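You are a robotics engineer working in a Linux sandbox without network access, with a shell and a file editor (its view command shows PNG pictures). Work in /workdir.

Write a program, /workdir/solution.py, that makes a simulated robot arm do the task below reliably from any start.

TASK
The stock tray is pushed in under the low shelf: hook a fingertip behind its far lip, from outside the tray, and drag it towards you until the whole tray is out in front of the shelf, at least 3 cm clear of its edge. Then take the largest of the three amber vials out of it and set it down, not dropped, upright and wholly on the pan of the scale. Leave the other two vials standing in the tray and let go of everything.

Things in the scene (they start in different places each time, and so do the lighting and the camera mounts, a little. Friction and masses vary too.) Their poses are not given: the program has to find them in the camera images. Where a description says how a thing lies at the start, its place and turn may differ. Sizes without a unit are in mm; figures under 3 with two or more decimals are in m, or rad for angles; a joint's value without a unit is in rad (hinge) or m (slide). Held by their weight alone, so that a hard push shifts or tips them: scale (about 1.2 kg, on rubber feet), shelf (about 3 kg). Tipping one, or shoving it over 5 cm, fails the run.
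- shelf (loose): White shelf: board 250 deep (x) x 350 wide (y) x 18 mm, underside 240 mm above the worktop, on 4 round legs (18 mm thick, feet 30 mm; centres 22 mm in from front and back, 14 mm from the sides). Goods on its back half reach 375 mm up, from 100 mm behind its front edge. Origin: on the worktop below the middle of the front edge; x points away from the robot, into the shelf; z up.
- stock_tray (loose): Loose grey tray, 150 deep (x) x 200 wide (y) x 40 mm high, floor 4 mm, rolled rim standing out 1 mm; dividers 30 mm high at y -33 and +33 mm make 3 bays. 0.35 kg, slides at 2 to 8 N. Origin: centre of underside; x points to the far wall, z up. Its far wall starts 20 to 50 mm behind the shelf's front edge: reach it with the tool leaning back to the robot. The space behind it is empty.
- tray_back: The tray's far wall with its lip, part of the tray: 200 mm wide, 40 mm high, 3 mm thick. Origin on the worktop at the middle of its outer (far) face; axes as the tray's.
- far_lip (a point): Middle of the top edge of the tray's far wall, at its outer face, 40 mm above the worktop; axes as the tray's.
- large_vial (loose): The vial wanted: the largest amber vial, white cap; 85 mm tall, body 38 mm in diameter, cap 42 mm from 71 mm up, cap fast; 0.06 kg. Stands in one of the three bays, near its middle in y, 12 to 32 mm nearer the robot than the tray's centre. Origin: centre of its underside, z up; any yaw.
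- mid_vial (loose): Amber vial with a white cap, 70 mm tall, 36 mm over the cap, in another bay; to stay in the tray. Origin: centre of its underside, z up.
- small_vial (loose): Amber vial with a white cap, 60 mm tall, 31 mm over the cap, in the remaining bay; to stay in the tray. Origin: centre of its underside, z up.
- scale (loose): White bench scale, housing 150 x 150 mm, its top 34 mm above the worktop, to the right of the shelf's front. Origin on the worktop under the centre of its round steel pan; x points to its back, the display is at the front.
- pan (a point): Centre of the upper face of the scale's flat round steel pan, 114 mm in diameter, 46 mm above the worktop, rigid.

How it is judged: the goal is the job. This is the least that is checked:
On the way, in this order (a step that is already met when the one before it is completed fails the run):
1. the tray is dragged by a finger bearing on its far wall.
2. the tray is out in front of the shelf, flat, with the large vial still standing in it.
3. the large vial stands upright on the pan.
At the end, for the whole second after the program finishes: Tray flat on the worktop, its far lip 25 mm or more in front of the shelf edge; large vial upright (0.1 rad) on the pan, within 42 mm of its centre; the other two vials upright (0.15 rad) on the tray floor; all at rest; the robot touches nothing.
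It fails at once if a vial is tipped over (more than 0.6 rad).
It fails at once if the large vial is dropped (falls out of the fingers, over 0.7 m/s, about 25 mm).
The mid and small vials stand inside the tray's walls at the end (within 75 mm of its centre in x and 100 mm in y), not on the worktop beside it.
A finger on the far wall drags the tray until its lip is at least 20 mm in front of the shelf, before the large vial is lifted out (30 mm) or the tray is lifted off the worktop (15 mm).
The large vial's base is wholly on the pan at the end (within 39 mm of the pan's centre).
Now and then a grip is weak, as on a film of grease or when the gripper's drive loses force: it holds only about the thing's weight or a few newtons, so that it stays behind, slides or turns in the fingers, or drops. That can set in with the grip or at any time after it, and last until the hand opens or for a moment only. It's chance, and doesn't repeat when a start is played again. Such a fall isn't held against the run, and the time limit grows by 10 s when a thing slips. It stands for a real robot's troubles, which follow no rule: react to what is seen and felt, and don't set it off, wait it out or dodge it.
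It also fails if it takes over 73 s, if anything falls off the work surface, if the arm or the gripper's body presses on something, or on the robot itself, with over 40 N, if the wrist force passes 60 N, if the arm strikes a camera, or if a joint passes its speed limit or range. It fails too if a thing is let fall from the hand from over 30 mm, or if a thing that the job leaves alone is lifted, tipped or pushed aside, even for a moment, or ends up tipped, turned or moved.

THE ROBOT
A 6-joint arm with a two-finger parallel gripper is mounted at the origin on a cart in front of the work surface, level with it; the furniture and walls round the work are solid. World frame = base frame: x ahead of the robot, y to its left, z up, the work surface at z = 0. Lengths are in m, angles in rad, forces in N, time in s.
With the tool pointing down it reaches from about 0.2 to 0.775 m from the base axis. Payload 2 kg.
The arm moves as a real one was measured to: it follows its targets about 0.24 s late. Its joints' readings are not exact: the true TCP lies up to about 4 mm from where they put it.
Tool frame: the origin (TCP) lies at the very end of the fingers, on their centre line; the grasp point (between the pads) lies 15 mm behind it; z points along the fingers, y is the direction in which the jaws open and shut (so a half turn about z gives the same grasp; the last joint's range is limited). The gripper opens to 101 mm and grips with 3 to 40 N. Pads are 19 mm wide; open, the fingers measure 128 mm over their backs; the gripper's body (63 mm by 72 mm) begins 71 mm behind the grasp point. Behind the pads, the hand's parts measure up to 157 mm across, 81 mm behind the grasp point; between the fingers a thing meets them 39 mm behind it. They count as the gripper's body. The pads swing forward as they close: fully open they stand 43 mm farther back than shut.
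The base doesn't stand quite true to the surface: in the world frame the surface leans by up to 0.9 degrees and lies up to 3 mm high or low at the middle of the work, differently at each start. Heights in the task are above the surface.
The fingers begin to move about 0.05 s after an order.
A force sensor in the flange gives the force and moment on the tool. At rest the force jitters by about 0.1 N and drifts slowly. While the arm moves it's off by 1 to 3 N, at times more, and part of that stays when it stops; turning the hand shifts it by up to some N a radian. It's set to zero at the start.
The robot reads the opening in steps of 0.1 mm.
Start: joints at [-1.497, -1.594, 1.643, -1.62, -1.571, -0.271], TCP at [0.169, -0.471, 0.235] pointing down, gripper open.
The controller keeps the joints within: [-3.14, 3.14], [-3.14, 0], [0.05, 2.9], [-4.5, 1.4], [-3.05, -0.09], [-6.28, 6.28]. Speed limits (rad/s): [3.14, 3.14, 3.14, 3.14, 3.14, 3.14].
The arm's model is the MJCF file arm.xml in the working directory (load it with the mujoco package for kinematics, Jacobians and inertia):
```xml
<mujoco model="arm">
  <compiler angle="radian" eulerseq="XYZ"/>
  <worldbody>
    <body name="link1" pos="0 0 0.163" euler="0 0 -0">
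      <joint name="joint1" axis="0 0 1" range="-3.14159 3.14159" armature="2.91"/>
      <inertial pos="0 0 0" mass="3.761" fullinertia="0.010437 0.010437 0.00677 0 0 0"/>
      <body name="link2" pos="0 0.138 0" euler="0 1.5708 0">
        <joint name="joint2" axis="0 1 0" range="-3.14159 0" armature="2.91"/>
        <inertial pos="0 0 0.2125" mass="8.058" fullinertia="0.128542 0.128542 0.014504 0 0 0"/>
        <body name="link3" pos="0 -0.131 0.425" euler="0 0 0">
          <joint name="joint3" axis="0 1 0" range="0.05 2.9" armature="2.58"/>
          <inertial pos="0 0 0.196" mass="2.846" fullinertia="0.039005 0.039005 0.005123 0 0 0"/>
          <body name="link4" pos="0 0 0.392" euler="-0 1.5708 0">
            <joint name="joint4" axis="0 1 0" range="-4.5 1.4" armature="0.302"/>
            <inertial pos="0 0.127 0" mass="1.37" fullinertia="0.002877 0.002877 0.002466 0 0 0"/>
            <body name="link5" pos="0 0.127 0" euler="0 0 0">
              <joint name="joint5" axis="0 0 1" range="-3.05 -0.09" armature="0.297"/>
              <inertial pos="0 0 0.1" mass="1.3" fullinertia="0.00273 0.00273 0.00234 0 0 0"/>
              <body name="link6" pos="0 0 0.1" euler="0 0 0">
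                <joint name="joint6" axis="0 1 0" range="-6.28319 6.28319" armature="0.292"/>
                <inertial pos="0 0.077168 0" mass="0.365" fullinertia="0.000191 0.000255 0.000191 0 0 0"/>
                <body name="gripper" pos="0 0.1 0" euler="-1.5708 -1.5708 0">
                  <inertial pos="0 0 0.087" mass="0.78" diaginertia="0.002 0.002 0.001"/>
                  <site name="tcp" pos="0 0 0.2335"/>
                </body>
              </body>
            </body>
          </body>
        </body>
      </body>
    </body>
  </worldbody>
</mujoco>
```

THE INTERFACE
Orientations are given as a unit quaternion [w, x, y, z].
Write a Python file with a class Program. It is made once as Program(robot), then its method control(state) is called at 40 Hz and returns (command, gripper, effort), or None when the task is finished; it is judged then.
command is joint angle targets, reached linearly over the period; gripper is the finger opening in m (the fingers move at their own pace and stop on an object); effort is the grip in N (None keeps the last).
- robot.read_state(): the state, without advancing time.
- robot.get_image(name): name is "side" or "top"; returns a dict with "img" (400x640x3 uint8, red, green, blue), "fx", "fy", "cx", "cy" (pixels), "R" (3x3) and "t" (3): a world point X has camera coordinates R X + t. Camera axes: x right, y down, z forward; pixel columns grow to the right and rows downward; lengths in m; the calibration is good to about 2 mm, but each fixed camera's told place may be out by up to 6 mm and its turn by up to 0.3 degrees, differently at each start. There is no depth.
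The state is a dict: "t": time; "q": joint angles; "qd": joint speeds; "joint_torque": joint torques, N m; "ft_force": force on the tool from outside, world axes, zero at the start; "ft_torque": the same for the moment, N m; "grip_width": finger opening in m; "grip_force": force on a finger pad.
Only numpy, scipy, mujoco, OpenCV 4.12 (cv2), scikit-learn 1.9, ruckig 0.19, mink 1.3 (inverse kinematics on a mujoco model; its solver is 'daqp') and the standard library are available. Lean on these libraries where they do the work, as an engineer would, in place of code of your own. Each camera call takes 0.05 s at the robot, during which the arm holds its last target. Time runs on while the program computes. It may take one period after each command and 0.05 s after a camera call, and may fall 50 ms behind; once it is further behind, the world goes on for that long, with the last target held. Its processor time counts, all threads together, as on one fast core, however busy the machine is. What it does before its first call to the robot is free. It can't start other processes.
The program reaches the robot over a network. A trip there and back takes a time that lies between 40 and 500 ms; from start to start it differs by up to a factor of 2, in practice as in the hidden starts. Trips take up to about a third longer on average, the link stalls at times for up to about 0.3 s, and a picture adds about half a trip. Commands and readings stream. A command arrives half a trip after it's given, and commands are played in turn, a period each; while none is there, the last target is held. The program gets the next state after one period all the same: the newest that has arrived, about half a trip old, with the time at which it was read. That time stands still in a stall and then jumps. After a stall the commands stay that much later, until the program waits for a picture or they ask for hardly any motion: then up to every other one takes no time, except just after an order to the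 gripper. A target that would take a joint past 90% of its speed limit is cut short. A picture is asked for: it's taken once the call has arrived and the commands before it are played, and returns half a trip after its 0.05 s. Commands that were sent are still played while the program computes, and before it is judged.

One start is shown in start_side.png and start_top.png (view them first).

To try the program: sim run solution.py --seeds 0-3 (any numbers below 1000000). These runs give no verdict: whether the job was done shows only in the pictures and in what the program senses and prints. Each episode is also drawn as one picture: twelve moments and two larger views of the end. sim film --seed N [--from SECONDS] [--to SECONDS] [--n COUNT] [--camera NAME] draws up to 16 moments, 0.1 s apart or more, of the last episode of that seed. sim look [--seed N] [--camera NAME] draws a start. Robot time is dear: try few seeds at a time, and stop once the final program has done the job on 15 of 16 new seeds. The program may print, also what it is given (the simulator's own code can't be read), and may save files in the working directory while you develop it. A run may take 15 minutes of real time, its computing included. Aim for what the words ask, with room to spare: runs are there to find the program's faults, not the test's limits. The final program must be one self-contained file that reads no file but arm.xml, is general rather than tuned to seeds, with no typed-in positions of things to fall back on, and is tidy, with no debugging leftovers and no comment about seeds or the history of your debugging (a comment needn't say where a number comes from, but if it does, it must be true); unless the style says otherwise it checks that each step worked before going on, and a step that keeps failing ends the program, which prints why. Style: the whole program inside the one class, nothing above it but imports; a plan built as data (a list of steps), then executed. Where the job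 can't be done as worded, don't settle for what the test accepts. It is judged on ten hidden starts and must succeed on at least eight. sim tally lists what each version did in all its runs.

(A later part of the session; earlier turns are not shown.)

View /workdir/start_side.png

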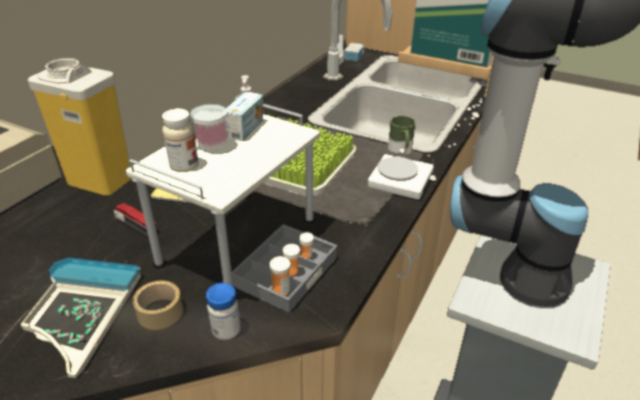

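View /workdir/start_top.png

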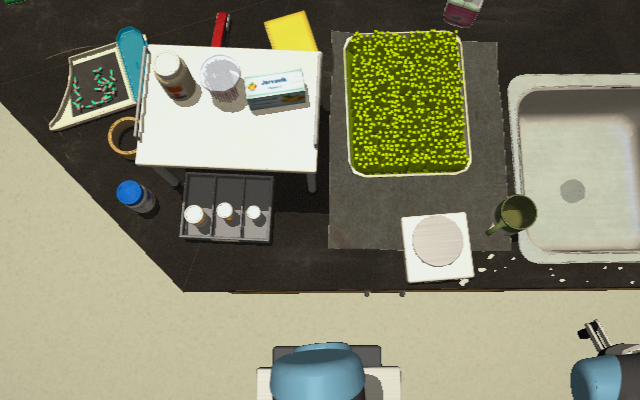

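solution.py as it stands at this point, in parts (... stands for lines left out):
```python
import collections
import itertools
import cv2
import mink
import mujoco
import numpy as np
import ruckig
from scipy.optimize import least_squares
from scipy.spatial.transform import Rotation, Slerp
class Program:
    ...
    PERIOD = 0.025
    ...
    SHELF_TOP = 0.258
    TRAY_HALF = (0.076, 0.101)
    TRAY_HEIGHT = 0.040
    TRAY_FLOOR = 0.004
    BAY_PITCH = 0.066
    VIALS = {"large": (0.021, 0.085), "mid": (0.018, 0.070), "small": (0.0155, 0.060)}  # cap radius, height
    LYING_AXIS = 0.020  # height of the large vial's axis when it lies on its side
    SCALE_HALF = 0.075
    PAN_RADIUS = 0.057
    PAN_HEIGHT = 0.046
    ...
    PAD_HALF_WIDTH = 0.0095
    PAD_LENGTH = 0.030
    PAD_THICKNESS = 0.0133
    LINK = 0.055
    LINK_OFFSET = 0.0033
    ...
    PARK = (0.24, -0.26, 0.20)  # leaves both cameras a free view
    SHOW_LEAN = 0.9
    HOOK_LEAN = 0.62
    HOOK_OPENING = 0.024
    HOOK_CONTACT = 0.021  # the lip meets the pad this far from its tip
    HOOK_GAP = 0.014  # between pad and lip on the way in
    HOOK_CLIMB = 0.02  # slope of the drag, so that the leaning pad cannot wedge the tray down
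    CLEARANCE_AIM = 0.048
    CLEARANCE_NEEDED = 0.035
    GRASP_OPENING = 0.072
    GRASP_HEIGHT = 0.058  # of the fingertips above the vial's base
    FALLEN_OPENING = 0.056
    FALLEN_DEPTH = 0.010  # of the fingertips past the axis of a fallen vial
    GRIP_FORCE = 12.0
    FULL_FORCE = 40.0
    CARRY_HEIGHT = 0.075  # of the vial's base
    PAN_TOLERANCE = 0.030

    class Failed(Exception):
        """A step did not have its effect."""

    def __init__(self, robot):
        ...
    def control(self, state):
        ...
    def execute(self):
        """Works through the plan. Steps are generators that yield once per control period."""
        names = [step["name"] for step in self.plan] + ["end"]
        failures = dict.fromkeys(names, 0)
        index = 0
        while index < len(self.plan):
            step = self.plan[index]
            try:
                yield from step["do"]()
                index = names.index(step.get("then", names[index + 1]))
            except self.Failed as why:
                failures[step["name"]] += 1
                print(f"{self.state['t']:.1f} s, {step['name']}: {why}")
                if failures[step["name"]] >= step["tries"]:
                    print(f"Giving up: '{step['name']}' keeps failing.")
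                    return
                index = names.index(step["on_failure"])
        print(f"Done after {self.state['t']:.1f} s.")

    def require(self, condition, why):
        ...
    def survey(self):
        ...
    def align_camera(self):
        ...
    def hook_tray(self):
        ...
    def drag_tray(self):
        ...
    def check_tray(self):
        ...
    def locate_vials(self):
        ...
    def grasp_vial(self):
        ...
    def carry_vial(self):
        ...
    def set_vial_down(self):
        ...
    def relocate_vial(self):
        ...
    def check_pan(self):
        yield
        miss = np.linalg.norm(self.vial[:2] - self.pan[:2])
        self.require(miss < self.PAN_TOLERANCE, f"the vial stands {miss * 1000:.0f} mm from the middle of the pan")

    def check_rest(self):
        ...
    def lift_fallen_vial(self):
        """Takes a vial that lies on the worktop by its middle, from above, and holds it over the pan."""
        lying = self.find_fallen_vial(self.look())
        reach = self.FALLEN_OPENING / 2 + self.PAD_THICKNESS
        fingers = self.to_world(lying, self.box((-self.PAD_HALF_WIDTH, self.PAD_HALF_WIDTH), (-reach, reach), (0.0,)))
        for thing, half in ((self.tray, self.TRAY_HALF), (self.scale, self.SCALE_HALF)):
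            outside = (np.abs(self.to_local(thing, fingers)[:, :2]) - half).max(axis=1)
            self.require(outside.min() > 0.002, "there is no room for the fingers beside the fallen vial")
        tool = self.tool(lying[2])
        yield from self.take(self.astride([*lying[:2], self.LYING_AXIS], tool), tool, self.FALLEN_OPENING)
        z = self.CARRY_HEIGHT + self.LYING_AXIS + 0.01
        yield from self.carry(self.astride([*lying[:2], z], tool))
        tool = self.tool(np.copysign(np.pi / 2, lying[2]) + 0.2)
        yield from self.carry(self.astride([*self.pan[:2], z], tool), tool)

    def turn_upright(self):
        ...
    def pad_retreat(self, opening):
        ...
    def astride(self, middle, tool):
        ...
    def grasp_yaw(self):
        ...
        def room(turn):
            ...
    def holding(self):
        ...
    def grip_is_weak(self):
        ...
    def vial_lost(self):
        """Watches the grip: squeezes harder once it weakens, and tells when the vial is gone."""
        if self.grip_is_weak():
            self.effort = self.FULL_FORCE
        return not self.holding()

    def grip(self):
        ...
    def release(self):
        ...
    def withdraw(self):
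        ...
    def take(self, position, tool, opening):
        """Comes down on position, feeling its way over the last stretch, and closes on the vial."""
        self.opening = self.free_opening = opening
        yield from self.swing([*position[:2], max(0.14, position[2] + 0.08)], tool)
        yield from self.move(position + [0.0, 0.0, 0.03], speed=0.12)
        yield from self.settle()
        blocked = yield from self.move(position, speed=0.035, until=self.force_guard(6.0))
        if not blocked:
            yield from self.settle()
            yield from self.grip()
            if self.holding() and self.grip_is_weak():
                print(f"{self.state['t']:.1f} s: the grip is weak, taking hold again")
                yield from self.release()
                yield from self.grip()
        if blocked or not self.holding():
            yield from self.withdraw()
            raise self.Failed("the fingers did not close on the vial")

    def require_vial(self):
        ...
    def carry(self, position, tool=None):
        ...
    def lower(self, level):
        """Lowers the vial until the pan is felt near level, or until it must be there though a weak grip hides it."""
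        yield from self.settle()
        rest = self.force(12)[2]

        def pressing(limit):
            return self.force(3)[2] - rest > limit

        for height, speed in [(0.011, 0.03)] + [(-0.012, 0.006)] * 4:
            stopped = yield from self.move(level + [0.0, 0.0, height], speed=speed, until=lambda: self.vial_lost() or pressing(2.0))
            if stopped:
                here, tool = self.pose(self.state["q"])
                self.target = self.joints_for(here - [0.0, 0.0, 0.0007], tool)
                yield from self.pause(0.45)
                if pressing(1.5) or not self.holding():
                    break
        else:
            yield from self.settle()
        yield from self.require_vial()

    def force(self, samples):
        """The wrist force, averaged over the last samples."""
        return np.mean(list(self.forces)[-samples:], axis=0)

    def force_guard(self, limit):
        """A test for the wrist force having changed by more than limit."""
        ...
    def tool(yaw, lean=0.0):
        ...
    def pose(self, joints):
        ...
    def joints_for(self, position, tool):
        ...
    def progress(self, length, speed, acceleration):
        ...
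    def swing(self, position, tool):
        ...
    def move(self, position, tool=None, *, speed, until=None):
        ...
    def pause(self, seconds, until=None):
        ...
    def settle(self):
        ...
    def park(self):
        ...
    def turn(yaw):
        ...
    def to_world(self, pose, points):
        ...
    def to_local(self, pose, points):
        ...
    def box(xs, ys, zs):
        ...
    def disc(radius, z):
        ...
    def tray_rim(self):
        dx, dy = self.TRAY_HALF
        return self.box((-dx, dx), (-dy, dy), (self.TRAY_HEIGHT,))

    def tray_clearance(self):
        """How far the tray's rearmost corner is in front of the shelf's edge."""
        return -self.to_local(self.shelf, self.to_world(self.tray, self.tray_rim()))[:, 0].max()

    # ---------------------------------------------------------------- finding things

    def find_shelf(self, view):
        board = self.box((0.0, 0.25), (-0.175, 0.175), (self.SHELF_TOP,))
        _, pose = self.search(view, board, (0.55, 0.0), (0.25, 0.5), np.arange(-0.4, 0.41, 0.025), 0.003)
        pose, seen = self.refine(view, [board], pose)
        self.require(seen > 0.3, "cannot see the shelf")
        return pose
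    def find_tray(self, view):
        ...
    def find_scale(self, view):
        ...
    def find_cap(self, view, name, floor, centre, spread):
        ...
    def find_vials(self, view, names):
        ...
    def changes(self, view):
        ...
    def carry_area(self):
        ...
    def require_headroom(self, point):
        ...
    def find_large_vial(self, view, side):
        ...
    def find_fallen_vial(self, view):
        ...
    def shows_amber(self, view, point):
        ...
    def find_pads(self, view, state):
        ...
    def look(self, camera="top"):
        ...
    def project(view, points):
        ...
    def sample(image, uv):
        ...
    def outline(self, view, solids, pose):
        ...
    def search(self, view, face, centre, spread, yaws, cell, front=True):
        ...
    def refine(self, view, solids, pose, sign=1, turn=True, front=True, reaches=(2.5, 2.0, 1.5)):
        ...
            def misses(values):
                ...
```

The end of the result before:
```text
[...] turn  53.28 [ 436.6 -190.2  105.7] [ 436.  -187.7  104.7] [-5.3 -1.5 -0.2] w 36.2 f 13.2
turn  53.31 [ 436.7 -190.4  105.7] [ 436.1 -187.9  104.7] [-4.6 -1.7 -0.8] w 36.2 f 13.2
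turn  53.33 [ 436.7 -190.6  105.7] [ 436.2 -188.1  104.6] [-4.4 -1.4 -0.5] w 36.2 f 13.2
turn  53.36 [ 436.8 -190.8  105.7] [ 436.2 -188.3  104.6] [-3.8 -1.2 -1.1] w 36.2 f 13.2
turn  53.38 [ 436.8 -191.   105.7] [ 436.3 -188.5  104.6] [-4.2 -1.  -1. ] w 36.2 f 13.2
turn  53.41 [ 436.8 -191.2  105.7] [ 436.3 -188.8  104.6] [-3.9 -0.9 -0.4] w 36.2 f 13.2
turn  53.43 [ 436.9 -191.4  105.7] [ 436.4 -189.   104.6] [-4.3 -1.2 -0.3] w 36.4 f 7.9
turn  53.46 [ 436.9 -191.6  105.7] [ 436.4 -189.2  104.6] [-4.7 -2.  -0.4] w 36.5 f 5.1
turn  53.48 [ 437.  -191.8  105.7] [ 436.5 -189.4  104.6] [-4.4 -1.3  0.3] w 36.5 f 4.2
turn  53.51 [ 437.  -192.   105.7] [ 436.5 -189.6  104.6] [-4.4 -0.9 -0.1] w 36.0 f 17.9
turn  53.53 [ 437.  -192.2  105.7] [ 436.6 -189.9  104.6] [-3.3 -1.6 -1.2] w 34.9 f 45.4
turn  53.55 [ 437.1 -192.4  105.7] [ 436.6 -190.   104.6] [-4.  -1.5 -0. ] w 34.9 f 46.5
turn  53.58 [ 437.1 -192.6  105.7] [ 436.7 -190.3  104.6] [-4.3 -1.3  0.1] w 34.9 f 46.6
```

```bash
cd /workdir; python - <<'E'
t=open('solution.py').read()
def rep(a,b):
    global t
    assert t.count(a)==1,(a,t.count(a)); t=t.replace(a,b)
def between(a,b,new):
    global t
    i=t.index(a); j=t.index(b,i); t=t[:i]+new+t[j:]
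rep("    FULL_FORCE = 40.0\n","    FIRM_FORCE = 20.0  # low enough for the vial to slide in the pads before the wrist is overloaded\n")
rep("self.FULL_FORCE","self.FIRM_FORCE")
rep("CARRY_HEIGHT = 0.075","CARRY_HEIGHT = 0.082")
rep("z = self.CARRY_HEIGHT + self.LYING_AXIS + 0.01","z = self.CARRY_HEIGHT + self.LYING_AXIS")
rep('''        if self.grip_is_weak():
            self.effort = self.FIRM_FORCE
''','''        if self.grip_is_weak() and self.effort < self.FIRM_FORCE:
            self.report("the grip has weakened, squeezing harder")
            self.effort = self.FIRM_FORCE
''')
rep('''print(f"{self.state['t']:.1f} s: the grip is weak, taking hold again")''','''self.report("the grip is weak, taking hold again")''')
rep('''print(f"{self.state['t']:.1f} s, {step['name']}: {why}")''','''self.report(f"{step['name']}: {why}")''')
rep('''print(f"Giving up: '{step['name']}' keeps failing.")''','''self.report(f"giving up, '{step['name']}' keeps failing")''')
rep('''        print(f"Done after {self.state['t']:.1f} s.")
''','''        self.report(
            f"done: the tray is {self.tray_clearance() * 1000:.0f} mm clear of the shelf, "
            f"the vial {self.pan_miss() * 1000:.0f} mm from the middle of the pan"
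        )

    def report(self, message):
        print(f"{self.state['t']:5.1f} s  {message}")
''')
rep("miss = np.linalg.norm(self.vial[:2] - self.pan[:2])","miss = self.pan_miss()")
rep('''    # ---------------------------------------------------------------- finding things
''','''    def pan_miss(self):
        return np.linalg.norm(self.vial[:2] - self.pan[:2])

    # ---------------------------------------------------------------- finding things
''')
between("        for height, speed in [(0.011","    def force(self",'''        def event():
            return self.vial_lost() or pressing(3.5)

        slow = 0.006
        may_have_slid = self.effort > self.GRIP_FORCE
        for height, speed in ((0.011, slow if may_have_slid else 0.03), (-0.012, slow)):
            while (yield from self.move(level + [0.0, 0.0, height], speed=speed, until=event)):
                here, tool = self.pose(self.state["q"])
                self.target = self.joints_for(here - [0.0, 0.0, 0.0007], tool)  # takes back the targets' lead
                yield from self.pause(0.45)
                yield from self.require_vial()
                if pressing(2.5):
                    return
        yield from self.settle()
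        yield from self.require_vial()

''')
open('solution.py','w').write(t)
E
cat solution.py; awk 'length>120' solution.py | wc -l
```

```text
import collections
import itertools

import cv2
import mink
import mujoco
import numpy as np
import ruckig
from scipy.optimize import least_squares
from scipy.spatial.transform import Rotation, Slerp


class Program:
    """Drags the stock tray out from under the shelf and stands its largest vial on the scale.

    Things on the worktop have poses (x, y, yaw). They are found by fitting their known outlines
    to the top camera's picture, after that camera has been aligned with the robot's own fingers.
    """

    PERIOD = 0.025

    # The things
    SHELF_TOP = 0.258
    TRAY_HALF = (0.076, 0.101)
    TRAY_HEIGHT = 0.040
    TRAY_FLOOR = 0.004
    BAY_PITCH = 0.066
    VIALS = {"large": (0.021, 0.085), "mid": (0.018, 0.070), "small": (0.0155, 0.060)}  # cap radius, height
    LYING_AXIS = 0.020  # height of the large vial's axis when it lies on its side
    SCALE_HALF = 0.075
    PAN_RADIUS = 0.057
    PAN_HEIGHT = 0.046

    # The hand
    PAD_HALF_WIDTH = 0.0095
    PAD_LENGTH = 0.030
    PAD_THICKNESS = 0.0133
    LINK = 0.055
    LINK_OFFSET = 0.0033

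    # How the job is done
    PARK = (0.24, -0.26, 0.20)  # leaves both cameras a free view
    SHOW_LEAN = 0.9
    HOOK_LEAN = 0.62
    HOOK_OPENING = 0.024
    HOOK_CONTACT = 0.021  # the lip meets the pad this far from its tip
    HOOK_GAP = 0.014  # between pad and lip on the way in
    HOOK_CLIMB = 0.02  # slope of the drag, so that the leaning pad cannot wedge the tray down
    CLEARANCE_AIM = 0.048
    CLEARANCE_NEEDED = 0.035
    GRASP_OPENING = 0.072
    GRASP_HEIGHT = 0.058  # of the fingertips above the vial's base
    FALLEN_OPENING = 0.056
    FALLEN_DEPTH = 0.010  # of the fingertips past the axis of a fallen vial
    GRIP_FORCE = 12.0
    FIRM_FORCE = 20.0  # low enough for the vial to slide in the pads before the wrist is overloaded
    CARRY_HEIGHT = 0.082  # of the vial's base
    PAN_TOLERANCE = 0.030

    class Failed(Exception):
        """A step did not have its effect."""

    def __init__(self, robot):
        self.robot = robot
        self.arm = mink.Configuration(mujoco.MjModel.from_xml_path("arm.xml"))
        self.reach = mink.FrameTask("tcp", "site", position_cost=1.0, orientation_cost=1.0)
        self.state = self.target = self.opening = self.runner = None
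        self.effort = self.GRIP_FORCE
        self.free_opening = None  # the opening with which the vial is approached and let go
        self.forces = collections.deque(maxlen=12)
        self.camera_shift = np.zeros(3)
        self.shelf = self.tray = self.scale = self.pan = None
        self.vial = self.others = None  # base (x, y, z) of the large vial, and of the other two
        self.hold = None  # the TCP, from the base of the held vial
        self.untouched = None  # the top view before the vial was first taken
        self.plan = [
            dict(name="survey", do=self.survey, tries=3, on_failure="survey"),
            dict(name="align camera", do=self.align_camera, tries=3, on_failure="align camera"),
            dict(name="hook tray", do=self.hook_tray, tries=3, on_failure="check tray"),
            dict(name="drag tray", do=self.drag_tray, tries=2, on_failure="check tray"),
            dict(name="check tray", do=self.check_tray, tries=3, on_failure="hook tray"),
            dict(name="find vials", do=self.locate_vials, tries=3, on_failure="find vials"),
            dict(name="grasp vial", do=self.grasp_vial, tries=3, on_failure="find vial again"),
            dict(name="carry vial", do=self.carry_vial, tries=3, on_failure="find vial again"),
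            dict(name="set vial down", do=self.set_vial_down, tries=3, on_failure="find vial again"),
            dict(name="find vial again", do=self.relocate_vial, tries=4, on_failure="lift fallen vial"),
            dict(name="check pan", do=self.check_pan, tries=4, on_failure="grasp vial"),
            dict(name="check the rest", do=self.check_rest, tries=2, on_failure="check the rest", then="end"),
            dict(name="lift fallen vial", do=self.lift_fallen_vial, tries=3, on_failure="find vial again"),
            dict(name="turn vial upright", do=self.turn_upright, tries=2, on_failure="find vial again", then="set vial down"),
        ]

    def control(self, state):
        self.state = state
        self.forces.append(np.array(state["ft_force"]))
        if self.runner is None:
            self.target, self.opening = np.array(state["q"]), state["grip_width"]
            self.runner = self.execute()
        try:
            next(self.runner)
        except StopIteration:
            return None
        return self.target, self.opening, self.effort

    def execute(self):
        """Works through the plan. Steps are generators that yield once per control period."""
        names = [step["name"] for step in self.plan] + ["end"]
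        failures = dict.fromkeys(names, 0)
        index = 0
        while index < len(self.plan):
            step = self.plan[index]
            try:
                yield from step["do"]()
                index = names.index(step.get("then", names[index + 1]))
            except self.Failed as why:
                failures[step["name"]] += 1
                self.report(f"{step['name']}: {why}")
                if failures[step["name"]] >= step["tries"]:
                    self.report(f"giving up, '{step['name']}' keeps failing")
                    return
                index = names.index(step["on_failure"])
        self.report(
            f"done: the tray is {self.tray_clearance() * 1000:.0f} mm clear of the shelf, "
            f"the vial {self.pan_miss() * 1000:.0f} mm from the middle of the pan"
        )

    def report(self, message):
        print(f"{self.state['t']:5.1f} s  {message}")

    def require(self, condition, why):
        if not condition:
            raise self.Failed(why)

    # ---------------------------------------------------------------- steps

    def survey(self):
        yield from self.settle()
        view = self.look()
        self.shelf = self.find_shelf(view)
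        self.tray = self.find_tray(view)
        self.scale, self.pan = self.find_scale(view)

    def align_camera(self):
        """Shows the black pads against the white shelf and removes the offset between camera and arm."""
        self.opening = self.HOOK_OPENING
        side = self.to_local(self.shelf, [*self.tray[:2], 0.0])[1]
        before, over = self.to_world(self.shelf, [[-0.11, side, self.SHELF_TOP + 0.06], [0.045, side, self.SHELF_TOP + 0.04]])
        yield from self.swing(before, self.tool(self.shelf[2], self.HOOK_LEAN))
        yield from self.move(over, self.tool(self.shelf[2], self.SHOW_LEAN), speed=0.2)
        yield from self.settle()
        view, state = self.look(), self.state
        yield from self.move(before, self.tool(self.shelf[2], self.HOOK_LEAN), speed=0.2)
        offset = self.find_pads(view, state)
        self.camera_shift += offset
        for pose in (self.shelf, self.tray, self.scale, self.pan):
            pose -= offset

    def hook_tray(self):
        """Slides the leaning fingers along their own axis to just behind the far lip."""
        self.opening = self.HOOK_OPENING
        tool = self.tool(self.tray[2], self.HOOK_LEAN)
        along = tool[:, 2]
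        lip = self.to_world(self.tray, [self.TRAY_HALF[0] + self.HOOK_GAP, 0.0, self.TRAY_HEIGHT])
        hook = lip + self.PAD_HALF_WIDTH * tool[:, 0] + (self.HOOK_CONTACT + self.pad_retreat(self.opening)) * along
        yield from self.swing(hook - 0.2 * along, tool)
        yield from self.move(hook - 0.045 * along, speed=0.15)
        yield from self.settle()
        if (yield from self.move(hook, speed=0.025, until=self.force_guard(6.0))):
            yield from self.move(hook - 0.14 * along, speed=0.1)
            raise self.Failed("the fingers met something on the way behind the lip")

    def drag_tray(self):
        distance = self.HOOK_GAP + self.CLEARANCE_AIM - self.tray_clearance()
        outward = -self.turn(self.shelf[2])[:, 0]
        start, tool = self.pose(self.target)
        end = start + distance * (outward + [0.0, 0.0, self.HOOK_CLIMB])
        stuck = yield from self.move(end, speed=0.04, until=self.force_guard(25.0))
        free = self.pose(self.target)[0] - 0.008 * outward
        yield from self.move(free, speed=0.05)
        yield from self.move(free - 0.14 * tool[:, 2], speed=0.2)
        self.require(not stuck, "the tray is stuck")

    def check_tray(self):
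        yield from self.park()
        self.tray = self.find_tray(self.look())
        clearance = self.tray_clearance()
        self.require(clearance >= self.CLEARANCE_NEEDED, f"the tray is {clearance * 1000:.0f} mm clear of the shelf")

    def locate_vials(self):
        yield from self.park()
        self.untouched = self.look()
        self.vial, *self.others = self.find_vials(self.untouched, ["large", "mid", "small"])

    def grasp_vial(self):
        """Takes the vial by its cap, from above."""
        self.hold = np.array([0.0, 0.0, self.GRASP_HEIGHT - self.pad_retreat(2 * self.VIALS["large"][0])])
        yield from self.take(self.vial + self.hold, self.tool(self.grasp_yaw()), self.GRASP_OPENING)

    def carry_vial(self):
        """Keeps the vial low, and takes it round behind the other two rather than over them."""
        z = self.CARRY_HEIGHT + self.hold[2]
        y = self.to_local(self.tray, self.vial)[1]
        route = [[*self.vial[:2], z]]
        in_the_way = np.array([v for v in self.to_local(self.tray, self.others) if v[1] < y + 0.02])
        if len(in_the_way):
            lane, past = in_the_way[:, 0].max() + 0.052, in_the_way[:, 1].min() - 0.04
            route += list(self.to_world(self.tray, [[lane, y, z], [lane, past, z]]))
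        for point in route + [[*self.pan[:2], z]]:
            yield from self.carry(point)

    def set_vial_down(self):
        yield from self.lower([*self.pan[:2], self.PAN_HEIGHT] + self.hold)
        yield from self.withdraw()

    def relocate_vial(self):
        yield from self.park()
        self.vial = self.find_large_vial(self.look(), self.look("side"))

    def check_pan(self):
        yield
        miss = self.pan_miss()
        self.require(miss < self.PAN_TOLERANCE, f"the vial stands {miss * 1000:.0f} mm from the middle of the pan")

    def check_rest(self):
        yield
        view = self.look()
        self.tray = self.find_tray(view)
        self.require(self.tray_clearance() >= 0.03, "the tray has moved back towards the shelf")
        self.find_vials(view, ["mid", "small"])

    def lift_fallen_vial(self):
        """Takes a vial that lies on the worktop by its middle, from above, and holds it over the pan."""
        lying = self.find_fallen_vial(self.look())
        reach = self.FALLEN_OPENING / 2 + self.PAD_THICKNESS
        fingers = self.to_world(lying, self.box((-self.PAD_HALF_WIDTH, self.PAD_HALF_WIDTH), (-reach, reach), (0.0,)))
        for thing, half in ((self.tray, self.TRAY_HALF), (self.scale, self.SCALE_HALF)):
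            outside = (np.abs(self.to_local(thing, fingers)[:, :2]) - half).max(axis=1)
            self.require(outside.min() > 0.002, "there is no room for the fingers beside the fallen vial")
        tool = self.tool(lying[2])
        yield from self.take(self.astride([*lying[:2], self.LYING_AXIS], tool), tool, self.FALLEN_OPENING)
        z = self.CARRY_HEIGHT + self.LYING_AXIS
        yield from self.carry(self.astride([*lying[:2], z], tool))
        tool = self.tool(np.copysign(np.pi / 2, lying[2]) + 0.2)
        yield from self.carry(self.astride([*self.pan[:2], z], tool), tool)

    def turn_upright(self):
        """Rests the lying vial on the pan, takes it again leaning 45 degrees to its cap, and leans 45 the other way."""
        tool = self.pose(self.target)[1]
        yaw = np.arctan2(tool[1, 0], tool[0, 0])
        yield from self.lower(self.astride([*self.pan[:2], self.PAN_HEIGHT + self.LYING_AXIS], tool))
        yield from self.release()
        middle = np.array([*self.pan[:2], self.pose(self.target)[0][2] - self.astride(np.zeros(3), tool)[2] + 0.003])
        tool = self.tool(yaw, np.pi / 4)
        yield from self.move(self.astride(middle, tool), tool, speed=0.15)
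        yield from self.settle()
        yield from self.grip()
        yield from self.carry(self.astride(middle + [0.0, 0.0, 0.05], tool))
        tool = self.tool(yaw, -np.pi / 4)
        yield from self.carry(self.astride(middle + [0.0, 0.0, 0.05], tool), tool)
        self.hold = self.astride([0.0, 0.0, self.VIALS["large"][1] / 2], tool)

    # ---------------------------------------------------------------- hand

    def pad_retreat(self, opening):
        """How far the fingertips stand behind the TCP at this opening."""
        swing = np.sqrt(self.LINK**2 - (np.array([0.0, opening / 2]) + self.LINK_OFFSET) ** 2)
        return swing[0] - swing[1]

    def astride(self, middle, tool):
        """Where the TCP is when the fingers hold the vial's body at this point of its axis."""
        return middle + (self.FALLEN_DEPTH + self.pad_retreat(2 * self.LYING_AXIS)) * tool[:, 2]

    def grasp_yaw(self):
        """Jaws along the bays, or as near to that as keeps the open fingers off the other vials."""

        def room(turn):
            reach = np.linspace(0.02, self.GRASP_OPENING / 2 + self.PAD_THICKNESS, 4)
            fingers = self.vial + np.outer(np.r_[reach, -reach], self.turn(self.tray[2] + turn)[:, 0])
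            return min(0.042, *(np.linalg.norm((fingers - other)[:, :2], axis=1).min() for other in self.others))

        return self.tray[2] + np.pi / 2 + max(sorted(np.linspace(-1.5, 1.5, 13), key=abs), key=room)

    def holding(self):
        return 0.033 < self.state["grip_width"] < 0.047

    def grip_is_weak(self):
        return self.state["grip_force"] < 0.75 * self.GRIP_FORCE

    def vial_lost(self):
        """Watches the grip: squeezes harder once it weakens, and tells when the vial is gone."""
        if self.grip_is_weak() and self.effort < self.FIRM_FORCE:
            self.report("the grip has weakened, squeezing harder")
            self.effort = self.FIRM_FORCE
        return not self.holding()

    def grip(self):
        self.opening = 0.025
        yield from self.pause(2.0, until=lambda: self.state["grip_width"] < 0.047)
        yield from self.pause(0.35)

    def release(self):
        self.opening, self.effort = self.free_opening, self.GRIP_FORCE
        yield from self.pause(2.0, until=lambda: self.state["grip_width"] > self.opening - 0.005)

    def withdraw(self):
        """Opens the hand and backs it out along its own axis."""
        yield from self.release()
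        here, tool = self.pose(self.target)
        yield from self.move(here + max(0.02, 0.16 - here[2]) * tool[:, 2] / tool[2, 2], speed=0.15)

    def take(self, position, tool, opening):
        """Comes down on position, feeling its way over the last stretch, and closes on the vial."""
        self.opening = self.free_opening = opening
        yield from self.swing([*position[:2], max(0.14, position[2] + 0.08)], tool)
< truncated lines 315-400 >
...h]
        request.max_velocity, request.max_acceleration, request.max_jerk = [speed], [acceleration], [8 * acceleration]
        ruckig.Ruckig(1).calculate(request, trajectory)
        times = np.arange(self.PERIOD, trajectory.duration + self.PERIOD, self.PERIOD)
        return [np.clip(trajectory.at_time(min(t, trajectory.duration))[0][0] / length, 0.0, 1.0) for t in times]

    def swing(self, position, tool):
        """A fast move through free space, straight in the joints."""
        start, end = self.target, self.joints_for(position, tool)
        for share in self.progress(np.abs(end - start).max(), 1.2, 2.0):
            self.target = start + share * (end - start)
            yield

    def move(self, position, tool=None, *, speed, until=None):
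        """A straight move of the TCP. Returns True if the test until cut it short."""
        start, start_tool = self.pose(self.target)
        ends = Rotation.from_matrix([start_tool, start_tool if tool is None else tool])
        turning = Slerp([0.0, 1.0], ends)
        length = max(np.linalg.norm(position - start), 0.2 * (ends[0].inv() * ends[1]).magnitude())
        for share in self.progress(length, speed, 0.5):
            self.target = self.joints_for(start + share * (position - start), turning(share).as_matrix())
            yield
            if until and until():
                return True
        return False

    def pause(self, seconds, until=None):
        """Holds still. Time is taken from the readings, so a stalled link does not count as waiting."""
        end = self.state["t"] + seconds
        while self.state["t"] < end:
            yield
            if until and until():
                return

    def settle(self):
        """Waits for the arm to catch up with its target."""
        yield from self.pause(1.5, until=lambda: np.abs(self.state["q"] - self.target).max() < 1e-3)

    def park(self):
        yield from self.swing(self.PARK, self.tool(0.0))
        yield from self.settle()

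    # ---------------------------------------------------------------- geometry

    @staticmethod
    def turn(yaw):
        return Rotation.from_euler("z", yaw).as_matrix()

    def to_world(self, pose, points):
        return np.asarray(points, float) @ self.turn(pose[2]).T + [pose[0], pose[1], 0.0]

    def to_local(self, pose, points):
        return (np.asarray(points, float) - [pose[0], pose[1], 0.0]) @ self.turn(pose[2])

    @staticmethod
    def box(xs, ys, zs):
        return np.array(list(itertools.product(xs, ys, zs)), float)

    @staticmethod
    def disc(radius, z):
        angles = np.linspace(0, 2 * np.pi, 32, endpoint=False)
        return np.c_[radius * np.cos(angles), radius * np.sin(angles), np.full(len(angles), z)]

    def tray_rim(self):
        dx, dy = self.TRAY_HALF
        return self.box((-dx, dx), (-dy, dy), (self.TRAY_HEIGHT,))

    def tray_clearance(self):
        """How far the tray's rearmost corner is in front of the shelf's edge."""
        return -self.to_local(self.shelf, self.to_world(self.tray, self.tray_rim()))[:, 0].max()

    def pan_miss(self):
        return np.linalg.norm(self.vial[:2] - self.pan[:2])

    # ---------------------------------------------------------------- finding things

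    def find_shelf(self, view):
        board = self.box((0.0, 0.25), (-0.175, 0.175), (self.SHELF_TOP,))
        _, pose = self.search(view, board, (0.55, 0.0), (0.25, 0.5), np.arange(-0.4, 0.41, 0.025), 0.003)
        pose, seen = self.refine(view, [board], pose)
        self.require(seen > 0.3, "cannot see the shelf")
        return pose

    def find_tray(self, view):
        """The front side may overhang the worktop and show against the floor, so it is tried without it too."""
        centre = self.to_world(self.shelf, [-0.1, 0.0, 0.0])
        yaws = self.shelf[2] + np.arange(-0.4, 0.41, 0.025)
        fits = []
        for front in (True, False):
            _, pose = self.search(view, self.tray_rim(), centre, (0.12, 0.15), yaws, 0.002, front=front)
            fits.append(self.refine(view, [self.tray_rim()], pose, front=front))
        pose, seen = max(fits, key=lambda fit: fit[1])
        self.require(seen > 0.5, "cannot see the tray")
        return pose

    def find_scale(self, view):
        """The housing's pose and the pan's centre, which lies about 12 mm behind the housing's."""
        sides = (-self.SCALE_HALF, self.SCALE_HALF)
        housing = self.box(sides, sides, (0.034,))
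        centre = self.to_world(self.shelf, [-0.08, -0.42, 0.0])
        _, scale = self.search(view, housing, centre, (0.22, 0.27), np.arange(-0.78, 0.79, 0.04), 0.003)
        scale, seen = self.refine(view, [housing], scale)
        self.require(seen > 0.5, "cannot see the scale")
        rim = self.disc(self.PAN_RADIUS, self.PAN_HEIGHT)
        pan, _ = self.refine(view, [rim], self.to_world(scale, [0.012, 0.0, 0.0]), sign=0, turn=False)
        return scale, pan

    def find_cap(self, view, name, floor, centre, spread):
        """Base of the vial that best fits standing on floor near centre, its match score and its share of outline seen."""
        radius, height = self.VIALS[name]
        cap = self.disc(radius, floor + height)
        score, pose = self.search(view, cap, centre, spread, [0.0], 0.0015)
        (x, y, _), seen = self.refine(view, [cap], pose, turn=False, reaches=(1.5, 1.5))
        return np.array([x, y, floor]), score, seen

    def find_vials(self, view, names):
        """Tries each of these vials in each bay and returns their bases for the assignment that fits best."""
        bays = [self.to_world(self.tray, [0.0, k * self.BAY_PITCH, 0.0]) for k in (-1, 0, 1)]
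        fits = [[self.find_cap(view, name, self.TRAY_FLOOR, bay, (0.06, 0.024)) for bay in bays] for name in names]
        options = ([row[bay] for row, bay in zip(fits, order)] for order in itertools.permutations(range(3), len(names)))
        best = max(options, key=lambda option: sum(score for _, score, _ in option))
        for name, (_, _, seen) in zip(names, best):
            self.require(seen > 0.5, f"cannot see the {name} vial standing in the tray")
        return [base for base, _, _ in best]

    def changes(self, view):
        """The view, heeded only where it differs from the untouched scene."""
        changed = np.abs(view["grey"] - self.untouched["grey"]) > 1.0
        return dict(view, heed=cv2.dilate(changed.astype(np.float32), np.ones((3, 3))))

    def carry_area(self):
        """Centre and spread of the area where a vial can come to rest after slipping out."""
        return (self.tray[:2] + self.pan[:2]) / 2, np.abs(self.tray[:2] - self.pan[:2]) / 2 + [0.12, 0.15]

    def require_headroom(self, point):
        x, y, _ = self.to_local(self.shelf, point)
        self.require(x < -0.07 or abs(y) > 0.25, "the vial is too near the shelf to be taken from above")

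    def find_large_vial(self, view, side):
        """Base of the large vial wherever it now stands: on the pan, where it last stood, or in between."""
        changes = self.changes(view)
        base, _, seen = self.find_cap(changes, "large", self.PAN_HEIGHT, self.pan, (0.05, 0.05))
        if seen > 0.3 and self.shows_amber(side, base + [0.0, 0.0, 0.066]):
            return base
        base, _, seen = self.find_cap(view, "large", self.vial[2], self.vial, (0.012, 0.012))
        if seen < 0.6:
            base, _, _ = self.find_cap(changes, "large", 0.0, *self.carry_area())
            in_tray = np.all(np.abs(self.to_local(self.tray, base)[:2]) < self.TRAY_HALF)
            base, _, seen = self.find_cap(view, "large", self.TRAY_FLOOR * in_tray, base, (0.005, 0.005))
        self.require(seen >= 0.6, "cannot see the large vial standing anywhere")
        self.require_headroom(base)
        return base

    def find_fallen_vial(self, view):
        """Pose of the middle of the large vial lying on the worktop, its x axis running from cap to base."""
        half = self.VIALS["large"][1] / 2
        shape = self.box((-half, half), (-self.LYING_AXIS, self.LYING_AXIS), (self.LYING_AXIS,))
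        _, pose = self.search(self.changes(view), shape, *self.carry_area(), np.arange(0.0, np.pi, 0.1), 0.002)
        pose, seen = self.refine(view, [shape], pose)
        self.require(seen > 0.4, "cannot see the large vial lying on the worktop")
        self.require_headroom([*pose[:2], 0.0])
        end = self.box((half - 0.008, half - 0.004), np.linspace(-0.012, 0.012, 5), (1.8 * self.LYING_AXIS,))
        ends = self.to_world(pose, [end, end * [-1, 1, 1]])
        ahead, behind = self.sample(view["img"], self.project(view, ends))[..., 2].mean(axis=1)
        return pose - [0.0, 0.0, np.pi * (ahead > behind)]  # the white cap is bluer than the amber base

    def shows_amber(self, view, point):
        patch = cv2.getRectSubPix(view["img"], (15, 15), tuple(self.project(view, point)))
        return np.count_nonzero(cv2.inRange(cv2.cvtColor(patch, cv2.COLOR_RGB2HSV), (4, 95, 50), (22, 255, 255))) >= 8

    def find_pads(self, view, state):
        """Where the camera sees the pads, less where the joints put them."""
        position, tool = self.pose(state["q"])
        half, tip = state["grip_width"] / 2, -self.pad_retreat(state["grip_width"])
        pads = [
            self.box((-self.PAD_HALF_WIDTH, self.PAD_HALF_WIDTH), (s * half, s * (half + self.PAD_THICKNESS)), (tip - self.PAD_LENGTH, tip)) @ tool.T + position
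            for s in (-1, 1)
        ]
        points, normals = self.outline(view, pads, np.zeros(3))
        free = normals @ (self.project(view, position + 0.01 * tool[:, 2]) - self.project(view, position)) > -1.0
        shifts = self.box(*[np.arange(-0.018, 0.0181, 0.001)] * 2, (0.0,))
        uv = self.project(view, points[free] + shifts[:, None])
        contrast = self.sample(view["grey"], uv + normals[free]) - self.sample(view["grey"], uv - normals[free])
        offset, seen = self.refine(view, pads, shifts[contrast.mean(1).argmax()], sign=-1, turn=False, reaches=(1.5, 1.5))
        self.require(seen > 0.45, "cannot see the fingers")
        return offset

    # ---------------------------------------------------------------- pictures

    def look(self, camera="top"):
        view = dict(self.robot.get_image(camera))
        if camera == "top":
            view["t"] = view["t"] + view["R"] @ self.camera_shift
        grey = cv2.cvtColor(view["img"], cv2.COLOR_RGB2GRAY).astype(np.float32)
        view["grey"] = np.sqrt(cv2.GaussianBlur(grey, (0, 0), 0.6))  # the root evens out light and shade
        view["heed"] = np.ones_like(grey)  # weight of each pixel in a search
        return view

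    @staticmethod
    def project(view, points):
        p = np.asarray(points) @ view["R"].T + view["t"]
        return p[..., :2] / p[..., 2:] * [view["fx"], view["fy"]] + [view["cx"], view["cy"]]

    @staticmethod
    def sample(image, uv):
        return cv2.remap(image, uv.astype(np.float32), None, cv2.INTER_LINEAR, borderMode=cv2.BORDER_REPLICATE)

    def outline(self, view, solids, pose):
        """Points along the silhouettes of convex solids, and their outward normals in the picture."""
        points, normals = [], []
        for solid in solids:
            uv = self.project(view, self.to_world(pose, solid))
            hull = cv2.convexHull(uv.astype(np.float32), returnPoints=False).ravel()
            for a, b in zip(hull, np.roll(hull, -1)):
                du, dv = uv[b] - uv[a]
                length = np.hypot(du, dv)
                count = max(1, round(length / 1.5))
                points.append(solid[a] + np.outer((np.arange(count) + 0.5) / count, solid[b] - solid[a]))
                normals.append(np.tile([dv / length, -du / length], (count, 1)))
        return np.vstack(points), np.vstack(normals)

    def search(self, view, face, centre, spread, yaws, cell, front=True):
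        """Score and pose of the best match for a level, bright face within spread (x, y) of centre.

        With front false, the side nearest the robot is left out.
        """
        half = int(np.linalg.norm(face[:, :2], axis=1).max() / cell) + 3
        xs, ys = (np.arange(c - s - half * cell, c + s + half * cell, cell) for c, s in zip(centre, spread))
        grid = np.stack(np.meshgrid(xs, ys, face[0, 2], indexing="ij"), -1)[:, :, 0]
        uv = self.project(view, grid)
        slopes = np.dstack(np.gradient(self.sample(view["grey"], uv)))
        slopes *= (self.sample(view["heed"], uv) / (np.linalg.norm(slopes, axis=2) + 0.4))[..., None]
        matches = []
        for yaw in yaws:
            corners = (face @ self.turn(yaw).T)[:, 1::-1] / cell + half
            shape = np.zeros((2 * half + 1, 2 * half + 1), np.float32)
            cv2.fillConvexPoly(shape, cv2.convexHull(np.round(corners * 16).astype(np.int32)), 1.0, shift=4)
            template = np.dstack(np.gradient(shape))
            if not front:
                template[template[..., 0] > np.abs(template[..., 1])] = 0.0
            _, peak, _, (j, i) = cv2.minMaxLoc(cv2.matchTemplate(slopes, template, cv2.TM_CCORR))
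            matches.append((peak / np.linalg.norm(template, axis=2).sum(), np.array([xs[i + half], ys[j + half], yaw])))
        return max(matches, key=lambda match: match[0])

    def refine(self, view, solids, pose, sign=1, turn=True, front=True, reaches=(2.5, 2.0, 1.5)):
        """Pulls the solids' silhouettes onto the picture's edges, looking as far as reaches (pixels).

        sign is 1 for bright solids, -1 for dark ones and 0 for either.
        Returns the pose and the share of the silhouette that lies on an edge.
        """
        pose = np.array(pose, float)
        free = 3 if turn else 2
        for reach in reaches:
            points, normals = self.outline(view, solids, pose)
            if not front:
                behind = points[:, 0] > points[:, 0].min() + 1e-6
                points, normals = points[behind], normals[behind]
            uv = self.project(view, self.to_world(pose, points))
            steps = np.arange(-reach - 0.5, reach + 0.51, 0.125)
            profile = self.sample(view["grey"], uv[:, None] + steps[:, None] * normals[:, None])
            fall = profile[:, :-8] - profile[:, 8:]
            fall = sign * fall if sign else np.abs(fall)
            steepest = fall.argmax(1)
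            found = (fall.max(1) > 0.2) & (steepest > 0) & (steepest < fall.shape[1] - 1)
            if found.sum() < 8:
                return pose, 0.0
            edges = uv + steps[steepest + 4, None] * normals

            def misses(values):
                placed = self.project(view, self.to_world(np.r_[values, pose[free:]], points))
                return ((placed - edges) * normals).sum(1)[found]

            fit = least_squares(misses, pose[:free], loss="soft_l1", f_scale=0.3, x_scale="jac", max_nfev=12)
            pose[:free] = fit.x
        return pose, (np.abs(fit.fun) < 0.8).sum() / len(points)
6
```

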